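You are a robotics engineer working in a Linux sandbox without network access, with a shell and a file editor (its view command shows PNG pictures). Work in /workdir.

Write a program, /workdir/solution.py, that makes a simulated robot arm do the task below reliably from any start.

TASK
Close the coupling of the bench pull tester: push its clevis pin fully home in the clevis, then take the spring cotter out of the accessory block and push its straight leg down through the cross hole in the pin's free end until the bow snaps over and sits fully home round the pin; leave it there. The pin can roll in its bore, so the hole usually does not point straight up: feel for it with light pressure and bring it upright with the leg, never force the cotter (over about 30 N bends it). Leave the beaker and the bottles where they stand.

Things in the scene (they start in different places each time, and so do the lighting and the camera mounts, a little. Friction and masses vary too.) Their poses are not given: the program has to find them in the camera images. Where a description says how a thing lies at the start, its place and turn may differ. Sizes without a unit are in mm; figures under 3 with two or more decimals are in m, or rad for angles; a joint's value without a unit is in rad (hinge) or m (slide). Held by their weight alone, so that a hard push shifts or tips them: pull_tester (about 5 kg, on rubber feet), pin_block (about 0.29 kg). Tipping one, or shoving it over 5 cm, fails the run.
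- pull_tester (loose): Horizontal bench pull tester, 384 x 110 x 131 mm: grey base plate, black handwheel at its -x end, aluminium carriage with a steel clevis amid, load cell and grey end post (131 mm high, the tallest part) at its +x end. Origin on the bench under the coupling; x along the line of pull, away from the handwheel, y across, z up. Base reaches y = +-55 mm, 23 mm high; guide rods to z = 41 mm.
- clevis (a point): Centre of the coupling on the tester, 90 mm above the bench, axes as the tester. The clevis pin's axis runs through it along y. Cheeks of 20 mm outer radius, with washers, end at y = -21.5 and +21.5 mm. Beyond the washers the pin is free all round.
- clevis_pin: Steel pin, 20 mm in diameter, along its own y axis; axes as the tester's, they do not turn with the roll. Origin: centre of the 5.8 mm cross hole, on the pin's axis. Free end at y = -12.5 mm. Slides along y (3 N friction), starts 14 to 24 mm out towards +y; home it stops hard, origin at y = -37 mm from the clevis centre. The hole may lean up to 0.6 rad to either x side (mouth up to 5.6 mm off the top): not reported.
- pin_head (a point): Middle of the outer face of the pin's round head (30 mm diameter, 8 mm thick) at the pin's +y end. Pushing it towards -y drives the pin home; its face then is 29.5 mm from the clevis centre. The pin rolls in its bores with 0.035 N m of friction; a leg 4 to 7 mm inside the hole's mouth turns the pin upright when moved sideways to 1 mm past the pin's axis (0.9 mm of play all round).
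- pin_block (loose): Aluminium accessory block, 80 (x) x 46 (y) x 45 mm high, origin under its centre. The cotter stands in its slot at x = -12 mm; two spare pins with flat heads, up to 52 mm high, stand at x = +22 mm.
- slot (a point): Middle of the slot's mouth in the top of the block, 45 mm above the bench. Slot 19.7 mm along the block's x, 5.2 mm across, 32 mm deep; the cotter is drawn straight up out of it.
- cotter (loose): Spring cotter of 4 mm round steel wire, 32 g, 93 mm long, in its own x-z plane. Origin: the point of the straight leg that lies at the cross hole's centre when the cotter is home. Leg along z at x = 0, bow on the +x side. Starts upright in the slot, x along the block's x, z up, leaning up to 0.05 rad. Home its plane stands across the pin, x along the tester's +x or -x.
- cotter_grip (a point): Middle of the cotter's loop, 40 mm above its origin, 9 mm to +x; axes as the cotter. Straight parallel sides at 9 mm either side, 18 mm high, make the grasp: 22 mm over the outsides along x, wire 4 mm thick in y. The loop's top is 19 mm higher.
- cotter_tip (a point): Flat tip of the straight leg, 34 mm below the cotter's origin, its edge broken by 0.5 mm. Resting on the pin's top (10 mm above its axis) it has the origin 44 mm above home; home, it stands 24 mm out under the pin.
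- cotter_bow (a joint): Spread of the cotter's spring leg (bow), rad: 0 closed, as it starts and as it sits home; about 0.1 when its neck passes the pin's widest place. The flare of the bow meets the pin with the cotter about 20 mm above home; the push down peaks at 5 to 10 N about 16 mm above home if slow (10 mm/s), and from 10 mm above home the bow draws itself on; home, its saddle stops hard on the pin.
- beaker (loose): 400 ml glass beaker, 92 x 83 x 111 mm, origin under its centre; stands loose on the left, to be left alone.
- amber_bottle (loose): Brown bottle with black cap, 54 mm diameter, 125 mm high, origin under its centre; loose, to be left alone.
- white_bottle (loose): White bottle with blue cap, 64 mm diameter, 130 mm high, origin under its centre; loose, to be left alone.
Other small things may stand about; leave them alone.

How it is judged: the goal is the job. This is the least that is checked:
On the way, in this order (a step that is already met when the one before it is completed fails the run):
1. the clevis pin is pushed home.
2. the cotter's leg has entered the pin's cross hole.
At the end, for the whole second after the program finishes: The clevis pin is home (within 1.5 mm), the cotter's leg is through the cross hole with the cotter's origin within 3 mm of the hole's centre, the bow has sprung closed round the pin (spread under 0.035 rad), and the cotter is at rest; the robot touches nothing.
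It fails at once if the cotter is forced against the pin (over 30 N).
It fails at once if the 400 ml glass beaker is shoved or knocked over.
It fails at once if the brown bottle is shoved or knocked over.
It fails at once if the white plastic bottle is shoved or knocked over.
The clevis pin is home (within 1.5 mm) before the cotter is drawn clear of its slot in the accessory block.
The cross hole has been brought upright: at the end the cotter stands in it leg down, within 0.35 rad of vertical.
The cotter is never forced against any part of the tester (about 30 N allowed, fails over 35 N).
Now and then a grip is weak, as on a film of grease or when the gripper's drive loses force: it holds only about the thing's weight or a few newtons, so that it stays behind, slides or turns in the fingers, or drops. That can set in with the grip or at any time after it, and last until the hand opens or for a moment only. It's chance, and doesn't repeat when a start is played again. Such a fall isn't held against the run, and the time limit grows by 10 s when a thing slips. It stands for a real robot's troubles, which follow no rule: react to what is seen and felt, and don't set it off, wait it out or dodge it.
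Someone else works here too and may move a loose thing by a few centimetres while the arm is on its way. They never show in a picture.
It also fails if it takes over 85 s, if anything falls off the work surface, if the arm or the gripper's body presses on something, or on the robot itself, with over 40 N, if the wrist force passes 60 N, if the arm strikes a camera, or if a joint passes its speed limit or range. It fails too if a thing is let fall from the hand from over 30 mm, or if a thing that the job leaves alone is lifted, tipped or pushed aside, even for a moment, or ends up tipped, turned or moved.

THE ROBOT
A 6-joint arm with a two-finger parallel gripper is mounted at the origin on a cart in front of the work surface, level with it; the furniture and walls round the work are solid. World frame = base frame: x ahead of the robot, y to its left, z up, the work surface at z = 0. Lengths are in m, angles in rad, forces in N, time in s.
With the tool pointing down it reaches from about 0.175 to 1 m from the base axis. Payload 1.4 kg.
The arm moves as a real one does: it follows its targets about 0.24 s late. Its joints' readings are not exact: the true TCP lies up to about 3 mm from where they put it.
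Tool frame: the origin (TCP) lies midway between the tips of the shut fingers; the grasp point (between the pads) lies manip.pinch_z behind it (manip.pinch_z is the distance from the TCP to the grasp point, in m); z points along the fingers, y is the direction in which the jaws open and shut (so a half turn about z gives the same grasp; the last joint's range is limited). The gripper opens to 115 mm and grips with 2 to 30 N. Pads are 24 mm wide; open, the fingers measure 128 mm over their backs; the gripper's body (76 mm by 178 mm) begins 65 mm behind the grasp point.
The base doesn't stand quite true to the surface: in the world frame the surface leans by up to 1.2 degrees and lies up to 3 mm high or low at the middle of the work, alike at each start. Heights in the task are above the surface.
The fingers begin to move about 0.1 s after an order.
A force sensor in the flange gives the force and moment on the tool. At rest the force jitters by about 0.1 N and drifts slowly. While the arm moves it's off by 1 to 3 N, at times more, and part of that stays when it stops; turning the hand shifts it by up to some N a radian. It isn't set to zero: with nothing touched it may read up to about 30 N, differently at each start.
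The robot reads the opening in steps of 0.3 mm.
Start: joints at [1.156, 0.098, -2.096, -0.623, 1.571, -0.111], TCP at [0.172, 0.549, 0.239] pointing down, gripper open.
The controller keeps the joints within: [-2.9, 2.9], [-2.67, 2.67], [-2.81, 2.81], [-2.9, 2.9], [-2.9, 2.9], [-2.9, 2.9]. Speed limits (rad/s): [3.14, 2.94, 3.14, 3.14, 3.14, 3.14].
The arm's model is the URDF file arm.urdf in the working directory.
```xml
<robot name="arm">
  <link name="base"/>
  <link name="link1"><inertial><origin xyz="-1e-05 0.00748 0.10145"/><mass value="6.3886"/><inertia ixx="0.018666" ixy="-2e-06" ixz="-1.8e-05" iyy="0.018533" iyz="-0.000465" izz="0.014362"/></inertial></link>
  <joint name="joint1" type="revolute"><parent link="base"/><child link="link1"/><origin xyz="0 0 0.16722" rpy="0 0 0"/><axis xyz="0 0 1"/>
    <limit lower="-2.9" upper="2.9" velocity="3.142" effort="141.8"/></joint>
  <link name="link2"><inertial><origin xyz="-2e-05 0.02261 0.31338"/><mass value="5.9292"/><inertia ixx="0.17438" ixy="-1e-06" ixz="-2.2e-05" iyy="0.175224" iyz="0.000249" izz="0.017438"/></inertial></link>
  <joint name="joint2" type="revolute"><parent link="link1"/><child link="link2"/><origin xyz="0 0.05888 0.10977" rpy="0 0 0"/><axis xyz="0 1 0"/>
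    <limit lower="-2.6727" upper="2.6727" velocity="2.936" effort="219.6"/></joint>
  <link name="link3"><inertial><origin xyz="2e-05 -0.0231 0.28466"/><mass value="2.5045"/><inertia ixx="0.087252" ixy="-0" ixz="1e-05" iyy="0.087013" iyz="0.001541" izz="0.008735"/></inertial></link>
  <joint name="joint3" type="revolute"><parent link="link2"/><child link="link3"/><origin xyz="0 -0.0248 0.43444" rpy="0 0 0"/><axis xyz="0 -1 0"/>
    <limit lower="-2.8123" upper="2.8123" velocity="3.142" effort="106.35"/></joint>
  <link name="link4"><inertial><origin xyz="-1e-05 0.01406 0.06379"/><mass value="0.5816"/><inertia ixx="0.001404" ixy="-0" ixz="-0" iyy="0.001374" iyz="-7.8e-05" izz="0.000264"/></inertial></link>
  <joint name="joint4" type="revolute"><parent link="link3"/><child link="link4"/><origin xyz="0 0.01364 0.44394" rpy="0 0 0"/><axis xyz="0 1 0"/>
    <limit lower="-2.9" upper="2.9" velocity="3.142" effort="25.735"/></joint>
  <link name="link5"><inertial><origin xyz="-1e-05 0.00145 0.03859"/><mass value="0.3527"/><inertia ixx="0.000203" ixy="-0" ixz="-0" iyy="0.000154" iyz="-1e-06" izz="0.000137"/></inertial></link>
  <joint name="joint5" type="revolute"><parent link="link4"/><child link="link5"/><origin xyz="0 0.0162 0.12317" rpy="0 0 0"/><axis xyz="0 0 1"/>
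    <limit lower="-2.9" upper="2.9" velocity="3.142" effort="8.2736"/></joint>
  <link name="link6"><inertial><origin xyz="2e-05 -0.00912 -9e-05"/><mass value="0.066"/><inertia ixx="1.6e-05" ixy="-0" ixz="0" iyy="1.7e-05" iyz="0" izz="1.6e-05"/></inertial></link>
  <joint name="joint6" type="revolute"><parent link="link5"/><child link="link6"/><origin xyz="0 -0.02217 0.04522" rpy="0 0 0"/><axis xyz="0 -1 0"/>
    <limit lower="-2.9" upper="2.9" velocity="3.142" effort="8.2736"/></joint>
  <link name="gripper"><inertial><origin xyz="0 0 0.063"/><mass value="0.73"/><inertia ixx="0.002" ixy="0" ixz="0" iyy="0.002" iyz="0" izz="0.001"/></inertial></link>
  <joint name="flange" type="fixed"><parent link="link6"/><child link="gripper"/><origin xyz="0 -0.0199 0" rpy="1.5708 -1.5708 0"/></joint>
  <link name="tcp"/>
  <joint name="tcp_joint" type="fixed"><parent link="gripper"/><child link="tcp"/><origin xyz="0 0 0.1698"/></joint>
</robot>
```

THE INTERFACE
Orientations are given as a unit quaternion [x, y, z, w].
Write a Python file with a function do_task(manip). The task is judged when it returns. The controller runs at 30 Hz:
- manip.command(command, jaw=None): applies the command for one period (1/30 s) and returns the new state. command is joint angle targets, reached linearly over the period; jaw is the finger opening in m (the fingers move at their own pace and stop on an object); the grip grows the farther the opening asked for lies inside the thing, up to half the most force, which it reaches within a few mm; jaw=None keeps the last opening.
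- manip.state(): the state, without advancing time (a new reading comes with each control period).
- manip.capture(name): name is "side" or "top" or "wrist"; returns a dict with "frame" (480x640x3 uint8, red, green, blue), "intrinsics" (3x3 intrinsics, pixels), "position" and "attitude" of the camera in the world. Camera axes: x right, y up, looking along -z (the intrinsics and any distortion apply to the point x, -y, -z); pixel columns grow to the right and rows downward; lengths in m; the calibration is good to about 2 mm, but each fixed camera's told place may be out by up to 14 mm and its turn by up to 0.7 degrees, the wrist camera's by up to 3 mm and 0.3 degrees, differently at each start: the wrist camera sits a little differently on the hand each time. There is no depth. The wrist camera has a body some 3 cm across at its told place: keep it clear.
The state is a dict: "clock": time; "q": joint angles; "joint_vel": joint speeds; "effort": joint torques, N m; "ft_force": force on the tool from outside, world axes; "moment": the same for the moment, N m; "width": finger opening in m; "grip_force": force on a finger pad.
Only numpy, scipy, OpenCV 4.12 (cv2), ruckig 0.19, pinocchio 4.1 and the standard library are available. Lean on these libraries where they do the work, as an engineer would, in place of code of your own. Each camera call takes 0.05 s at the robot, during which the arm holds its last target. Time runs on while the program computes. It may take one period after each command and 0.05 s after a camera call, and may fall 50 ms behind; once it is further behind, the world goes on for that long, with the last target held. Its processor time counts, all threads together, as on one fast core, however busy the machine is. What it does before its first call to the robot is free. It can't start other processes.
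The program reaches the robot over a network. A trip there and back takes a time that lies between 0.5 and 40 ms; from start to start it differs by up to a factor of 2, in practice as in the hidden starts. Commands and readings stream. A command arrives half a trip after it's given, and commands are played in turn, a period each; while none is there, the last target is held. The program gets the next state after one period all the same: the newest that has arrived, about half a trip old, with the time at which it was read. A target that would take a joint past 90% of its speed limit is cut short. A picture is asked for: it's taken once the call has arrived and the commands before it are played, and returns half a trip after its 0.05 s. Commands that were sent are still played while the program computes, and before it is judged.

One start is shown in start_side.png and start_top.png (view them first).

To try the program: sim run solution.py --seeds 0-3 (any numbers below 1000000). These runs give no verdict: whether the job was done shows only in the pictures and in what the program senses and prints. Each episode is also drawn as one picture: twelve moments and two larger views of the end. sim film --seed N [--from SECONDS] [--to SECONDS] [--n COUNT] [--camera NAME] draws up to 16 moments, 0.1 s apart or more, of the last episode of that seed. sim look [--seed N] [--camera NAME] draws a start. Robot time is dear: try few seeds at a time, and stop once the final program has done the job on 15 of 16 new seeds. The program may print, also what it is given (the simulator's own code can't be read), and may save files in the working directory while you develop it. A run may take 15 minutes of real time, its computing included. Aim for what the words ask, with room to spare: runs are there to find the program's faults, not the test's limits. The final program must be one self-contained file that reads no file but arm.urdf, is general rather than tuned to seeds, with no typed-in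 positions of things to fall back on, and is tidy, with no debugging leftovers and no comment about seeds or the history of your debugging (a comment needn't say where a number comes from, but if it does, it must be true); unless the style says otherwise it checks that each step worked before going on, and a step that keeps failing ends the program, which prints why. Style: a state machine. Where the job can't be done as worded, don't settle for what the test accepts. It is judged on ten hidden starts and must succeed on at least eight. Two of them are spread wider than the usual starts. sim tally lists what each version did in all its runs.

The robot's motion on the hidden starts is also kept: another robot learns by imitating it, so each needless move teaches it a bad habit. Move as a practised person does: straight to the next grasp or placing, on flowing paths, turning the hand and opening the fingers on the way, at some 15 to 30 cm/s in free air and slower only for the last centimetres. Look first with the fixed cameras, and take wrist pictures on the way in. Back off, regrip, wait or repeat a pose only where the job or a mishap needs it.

View /workdir/start_side.png

View /workdir/start_top.png

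```bash
cd /workdir; ls -la; sim --help; sim run --help; sim look --help; sim film --help; nproc; python -V; cat arm.urdf | head -5
```

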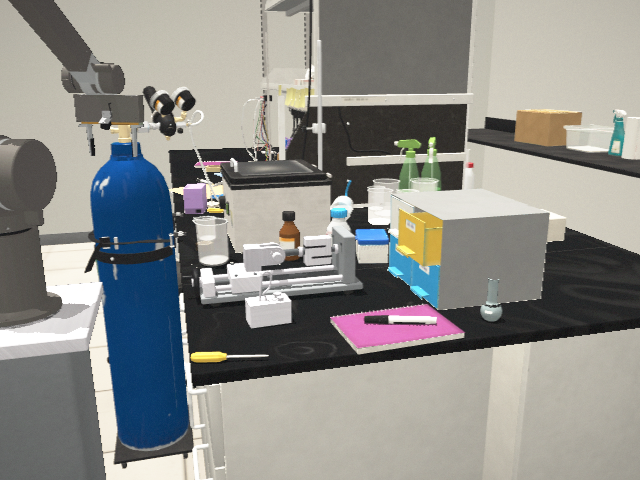

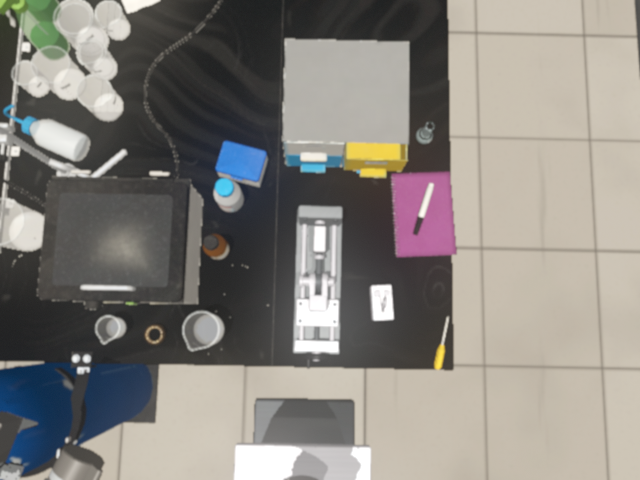

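```text
total 768
drwxr-xr-x  3 agent agent   4096 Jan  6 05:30 .
drwxr-xr-x 23 root  root    4096 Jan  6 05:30 ..
-rw-r--r--  1 agent agent   3050 Jan  1  1970 arm.urdf
drwxr-xr-x  2 agent agent   4096 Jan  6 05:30 pics
-rw-r--r--  1 agent agent 453966 Jan  1  1970 start_side.png
-rw-r--r--  1 agent agent 315082 Jan  1  1970 start_top.png
usage: sim [-h] {run,look,film,tally} ...

positional arguments:
  {run,look,film,tally}

options:
  -h, --help            show this help message and exit
usage: sim run [-h] [--seeds SEEDS] [--film] program

positional arguments:
  program

options:
  -h, --help     show this help message and exit
  --seeds SEEDS
  --film
usage: sim look [-h] [--seed SEED] [--camera CAMERA]

options:
  -h, --help       show this help message and exit
  --seed SEED
  --camera CAMERA
usage: sim film [-h] [--seed SEED] [--from START] [--to STOP] [--n N]
                [--camera CAMERA]

options:
  -h, --help       show this help message and exit
  --seed SEED
  --from START
  --to STOP
  --n N
  --camera CAMERA
4
Python 3.13.15
<robot name="arm">
  <link name="base"/>
  <link name="link1"><inertial><origin xyz="-1e-05 0.00748 0.10145"/><mass value="6.3886"/><inertia ixx="0.018666" ixy="-2e-06" ixz="-1.8e-05" iyy="0.018533" iyz="-0.000465" izz="0.014362"/></inertial></link>
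  <joint name="joint1" type="revolute"><parent link="base"/><child link="link1"/><origin xyz="0 0 0.16722" rpy="0 0 0"/><axis xyz="0 0 1"/>
    <limit lower="-2.9" upper="2.9" velocity="3.142" effort="141.8"/></joint>
```

```bash
cd /workdir; ls pics; cat > probe.py <<'E'
import numpy as np, cv2, pickle, time, os
def do_task(m):
    print([a for a in dir(m) if not a.startswith('_')], m.pinch_z)
    print(m.state())
    d={}
    for n in ['top','side','wrist']:
        c=m.capture(n); d[n]=c
        print(n,{k:v for k,v in c.items() if k!='frame'})
    d['state']=m.state()
    os.makedirs('data',exist_ok=True)
    pickle.dump(d,open('data/probe_%d.pkl'%int(time.time()*1000),'wb'))
E
time sim run probe.py --seeds 0-1; ls pics data; time sim look --seed 2; sim tally
```

```text
seed 0: ran (1.53 s)
  peaks (forces smoothed over 0.04 s; joint_speed as a share of its limit): {'wrist_N': 0.02, 'joint_speed': 0.0}
  printed:
    ['Unreachable', 'capture', 'command', 'pinch_z', 'state'] 0.0115
    {'clock': 0.0, 'q': array([ 1.15558721,  0.09858314, -2.09714371, -0.62243523,  1.57079521,
           -0.1114127 ]), 'joint_vel': array([ 1.42301649e-04, -1.02503224e-04, -3.22015943e-04,  4.88080344e-05,
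           -6.84076942e-04,  2.19598964e-05]), 'effort': array([ 2.85663628e-01, -1.75461847e+01,  1.40806294e+01, -2.31953557e+00,
            7.65302130e-04,  1.81509963e-02]), 'ft_force': array([  4.64970949,   8.63293233, -14.44078094]), 'moment': array([ 0.22173675, -0.2780367 , -0.09409691]), 'grip_force': 0.0, 'width': 0.115087}
    top {'intrinsics': array([[571.32841867,   0.        , 313.45714494],
           [  0.        , 571.32841867, 240.32003052],
           [  0.        ,   0.        ,   1.        ]]), 'position': array([0.43212494, 0.0180189 , 1.38298731]), 'attitude': array([-0.05518415,  0.05999684,  0.70566166, -0.70384424])}
    side {'intrinsics': array([[589.71007572,   0.        , 326.73153481],
           [  0.        , 589.71007572, 251.48421503],
           [  0.        ,   0.        ,   1.        ]]), 'position': array([ 0.30360877, -1.23545953,  0.4402573 ]), 'attitude': array([ 0.59866609, -0.07263658, -0.10804892,  0.79034693])}
    wrist {'intrinsics': array([[436.32341224,   0.        , 315.8311776 ],
           [  0.        , 436.32341224, 238.46357184],
           [  0.        ,   0.        ,   1.        ]]), 'position': array([0.20820904, 0.61753383, 0.38763925]), 'attitude': array([-0.14499224,  0.02251005, -0.14991106,  0.9777511 ])}
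seed 1: ran (1.51 s)
  peaks (forces smoothed over 0.04 s; joint_speed as a share of its limit): {'wrist_N': 0.02, 'joint_speed': 0.0}
  printed:
    ['Unreachable', 'capture', 'command', 'pinch_z', 'state'] 0.0115
    {'clock': 0.0, 'q': array([ 1.15559314,  0.09858857, -2.09715198, -0.62244114,  1.57079689,
           -0.11139701]), 'joint_vel': array([-0.00026564,  0.00018507, -0.00023501,  0.00026977,  0.0004511 ,
            0.00053669]), 'effort': array([  0.29540759, -17.60510634,  14.10286846,  -2.31286262,
             0.05041835,   0.04202103]), 'ft_force': array([ 1.20165166, -8.44663819, -3.72959506]), 'moment': array([-0.0890972 ,  0.03273387, -0.09215803]), 'grip_force': 0.0, 'width': 0.115087}
    top {'intrinsics': array([[571.32841867,   0.        , 313.45714494],
           [  0.        , 571.32841867, 240.32003052],
           [  0.        ,   0.        ,   1.        ]]), 'position': array([0.42214811, 0.01029225, 1.37206084]), 'attitude': array([-0.04736785,  0.05101786,  0.71193131, -0.69878986])}
    side {'intrinsics': array([[589.71007572,   0.        , 326.73153481],
           [  0.        , 589.71007572, 251.48421503],
           [  0.        ,   0.        ,   1.        ]]), 'position': array([ 0.32109946, -1.23117478,  0.46462849]), 'attitude': array([ 0.58334434, -0.07382535, -0.10081017,  0.80255624])}
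    wrist {'intrinsics': array([[436.32341224,   0.        , 315.8311776 ],
           [  0.        , 436.32341224, 238.46357184],
           [  0.        ,   0.        ,   1.        ]]), 'position': array([0.20821093, 0.61753307, 0.38764064]), 'attitude': array([-0.14499224,  0.02251019, -0.14991102,  0.97775111])}
2 run
data:
probe_1799213470291.pkl
probe_1799213470328.pkl

pics:
picture: /workdir/pics/look_1.png
version 1, probe.py: 2 runs, on seeds 0-1; peak wrist force 0 N, highest fall 0 mm, largest shift of a thing to be left alone 0 mm
The program as it stands hasn't run.

real	0m6.360s
user	0m0.020s
sys	0m0.008s

real	0m2.590s
user	0m0.021s
sys	0m0.009s
```

```bash
cd /workdir; for s in 0 1 3 4 5 6 7 8; do sim look --seed $s --camera top; done; ls -la pics; python -c "
import cv2;print(cv2.imread('pics/look_1.png').shape,cv2.imread('pics/look_2.png').shape)"
```

View /workdir/pics/look_1.png

```text
picture: /workdir/pics/look_2.png
picture: /workdir/pics/look_3.png
picture: /workdir/pics/look_4.png
picture: /workdir/pics/look_5.png
picture: /workdir/pics/look_6.png
picture: /workdir/pics/look_7.png
picture: /workdir/pics/look_8.png
picture: /workdir/pics/look_9.png
total 3092
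drwxr-xr-x 2 agent agent   4096 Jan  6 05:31 .
drwxr-xr-x 4 agent agent   4096 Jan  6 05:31 ..
-rw-r--r-- 1 agent agent 452571 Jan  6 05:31 look_1.png
-rw-r--r-- 1 agent agent 338477 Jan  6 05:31 look_2.png
-rw-r--r-- 1 agent agent 337093 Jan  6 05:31 look_3.png
-rw-r--r-- 1 agent agent 334574 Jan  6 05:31 look_4.png
-rw-r--r-- 1 agent agent 339180 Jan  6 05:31 look_5.png
-rw-r--r-- 1 agent agent 340198 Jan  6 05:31 look_6.png
-rw-r--r-- 1 agent agent 325625 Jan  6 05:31 look_7.png
-rw-r--r-- 1 agent agent 330998 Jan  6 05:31 look_8.png
-rw-r--r-- 1 agent agent 342186 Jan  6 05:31 look_9.png
(480, 640, 3) (480, 640, 3)
```

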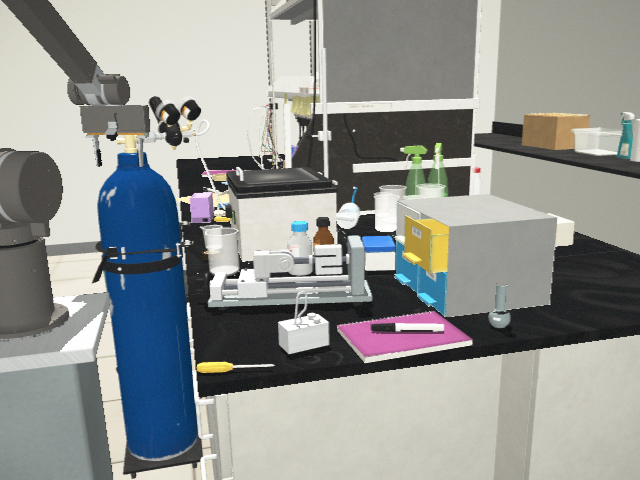

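```bash
cd /workdir; python -c "
import cv2,numpy as np
ims=[cv2.resize(cv2.imread('pics/look_%d.png'%i)[150:390,170:470],None,fx=1.6,fy=1.6,interpolation=cv2.INTER_CUBIC) for i in range(2,10)]
cv2.imwrite('v.png',np.vstack([np.hstack(ims[:4]),np.hstack(ims[4:])]))
import pickle,glob
d=pickle.load(open(sorted(glob.glob('data/*'))[0],'rb'))
a=cv2.resize(d['side']['frame'][200:350,180:400,::-1],None,fx=4,fy=4,interpolation=cv2.INTER_CUBIC)
b=cv2.resize(d['top']['frame'][190:390,250:450,::-1],None,fx=3,fy=3,interpolation=cv2.INTER_CUBIC)
cv2.imwrite('v2.png',np.hstack([a,b]));cv2.imwrite('v3.png',d['wrist']['frame'][...,::-1])
"
```

View /workdir/v.png

View /workdir/v2.png

View /workdir/v3.png

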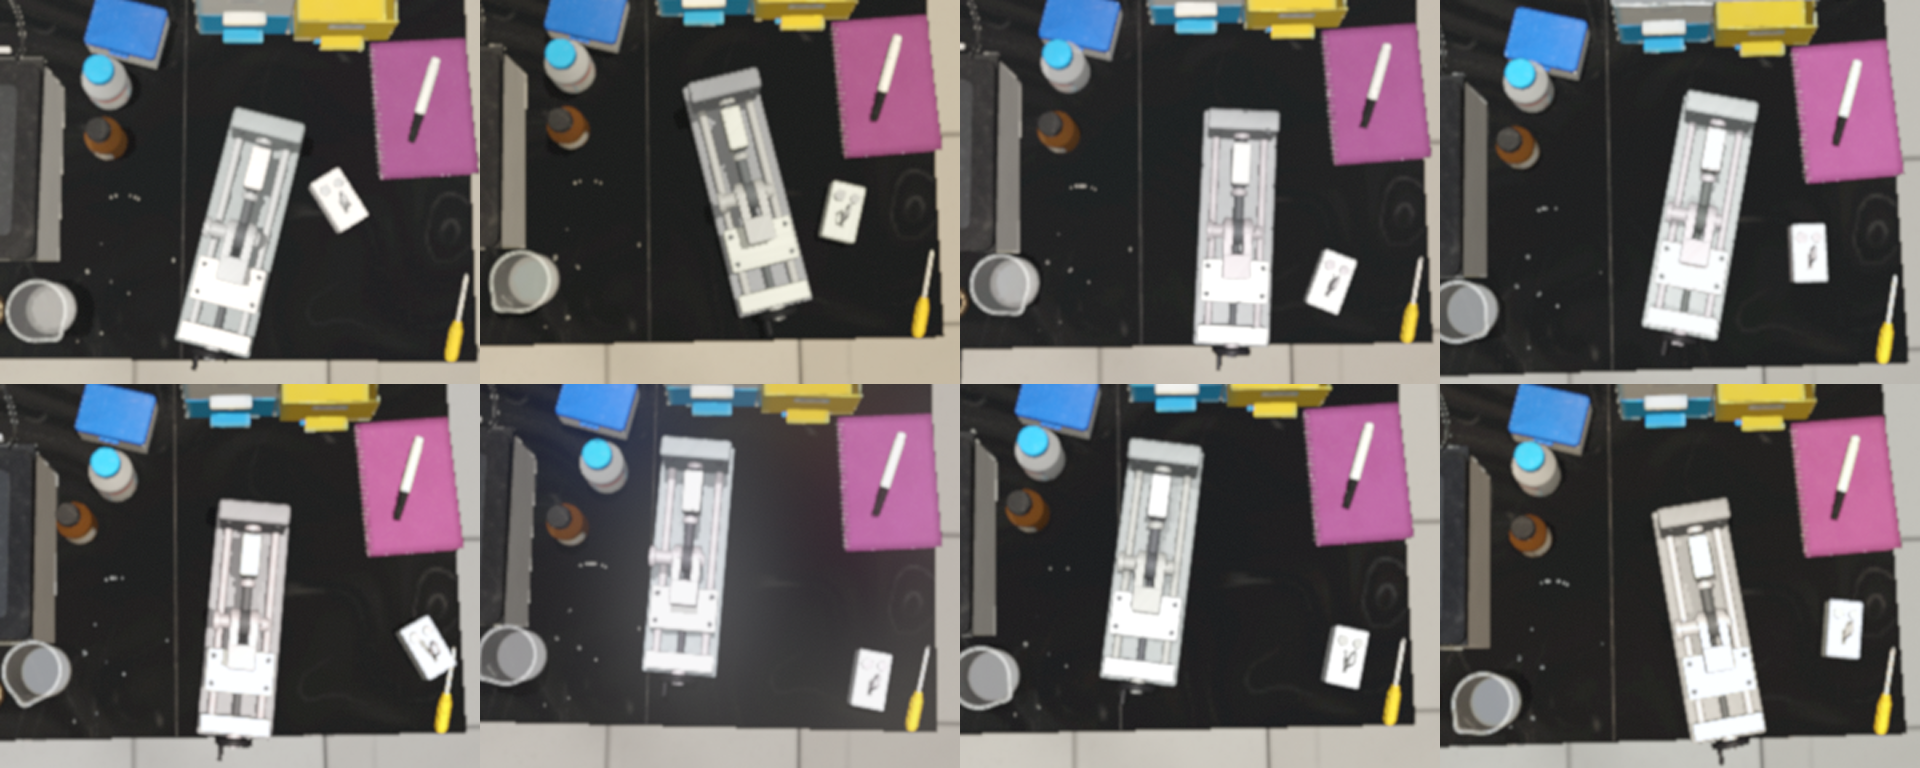

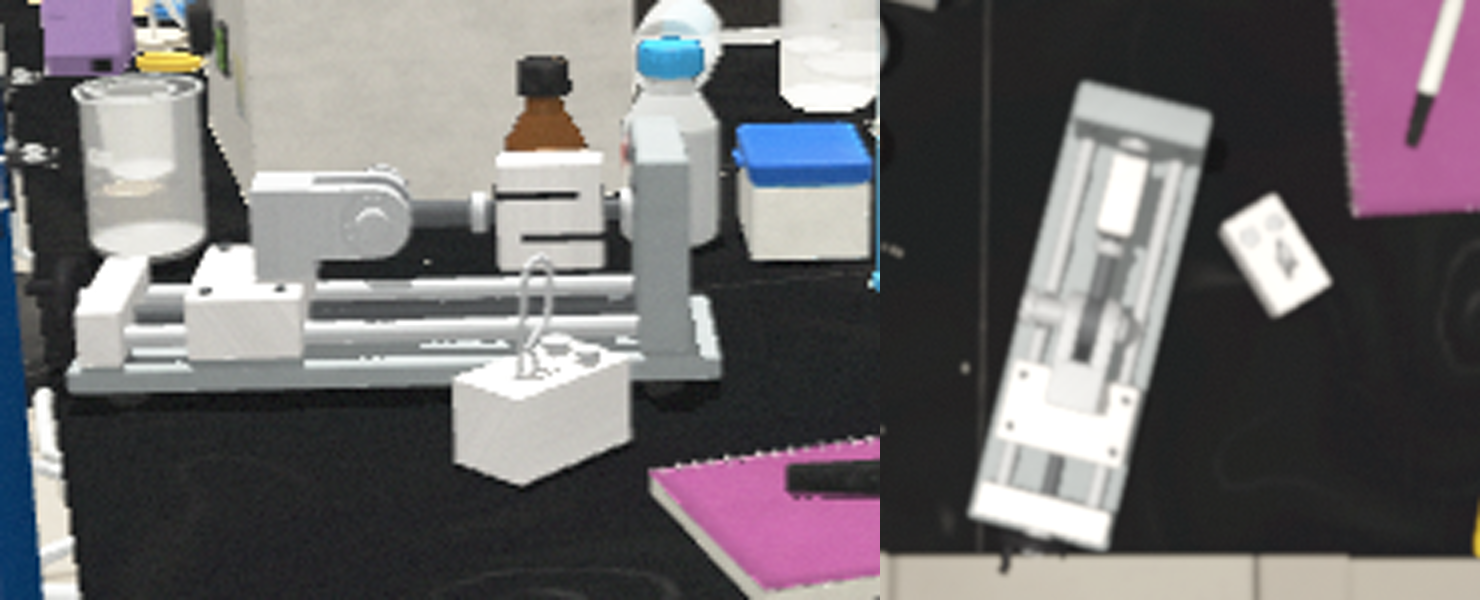

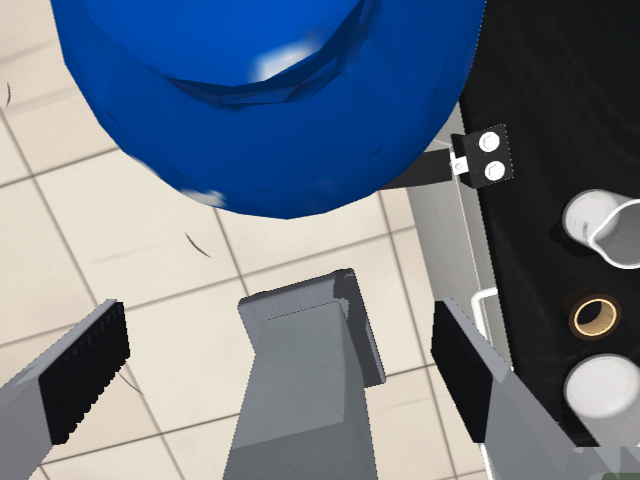

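```bash
cd /workdir; cat > kin.py <<'E'
import numpy as np, pinocchio as pin, cv2
from scipy.spatial.transform import Rotation as Rot
M=pin.buildModelFromUrdf('arm.urdf'); D=M.createData(); F=M.getFrameId('tcp')
def fk(q):
    pin.framesForwardKinematics(M,D,np.asarray(q,float)); return D.oMf[F].homogeneous.copy()
def ik(T,q):
    q=np.array(q,float); G=pin.SE3(T)
    for i in range(30):
        pin.framesForwardKinematics(M,D,q)
        e=pin.log6(D.oMf[F].actInv(G)).vector
        if np.abs(e).max()<1e-7: break
        J=pin.computeFrameJacobian(M,D,q,F)
        q+=np.linalg.solve(J.T@J+1e-8*np.eye(6),J.T@e)
    return q
def camT(c):
    T=np.eye(4); T[:3,:3]=Rot.from_quat(c['attitude']).as_matrix()@np.diag([1,-1,-1]); T[:3,3]=c['position']; return T
def back(c,uv,z):
    T=camT(c); d=T[:3,:3]@np.linalg.solve(c['intrinsics'],[uv[0],uv[1],1]); return T[:3,3]+d*(z-T[2,3])/d[2]
E
python -c "
from kin import *
import pickle,glob
np.set_printoptions(precision=5,suppress=True)
d=pickle.load(open(sorted(glob.glob('data/*'))[0],'rb'))
T=fk(d['state']['q']);print(T);print(np.linalg.inv(T)@camT(d['wrist']))
c=d['top']
for uv,z in [((1100,322),.09),((1145,97),.131),((1040,530),.04),((1276,256),.045)]:
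  print(back(c,(250+(uv[0]-880)/3,190+uv[1]/3),z))
for uv in [(0,0),(639,479),(345,140),(345,40),(120,240),(450,365),(60,400)]: print(uv,back(c,uv,0))
"
```

```text
[[ 0.29914  0.95421 -0.00101  0.1717 ]
 [ 0.9542  -0.29915 -0.00229  0.54795]
 [-0.00249 -0.00028 -1.       0.23731]
 [ 0.       0.       0.       1.     ]]
[[-0.00056 -0.95766 -0.2879   0.07694]
 [ 1.      -0.00046 -0.00042  0.01398]
 [ 0.00027 -0.2879   0.95766 -0.15053]
 [ 0.       0.       0.       1.     ]]
[ 0.51441 -0.01303  0.09   ]
[ 0.6787  -0.04653  0.131  ]
[0.35883 0.03269 0.04   ]
[ 0.56849 -0.15239  0.045  ]
(0, 0) [1.30075 0.82918 0.     ]
(639, 479) [ 0.10091 -0.74     0.     ]
(345, 140) [ 0.91644 -0.0723   0.     ]
(345, 40) [ 1.18824 -0.07558  0.     ]
(120, 240) [0.66142 0.4818  0.     ]
(450, 365) [ 0.3593  -0.31472  0.     ]
(60, 400) [0.28239 0.60219 0.     ]
```

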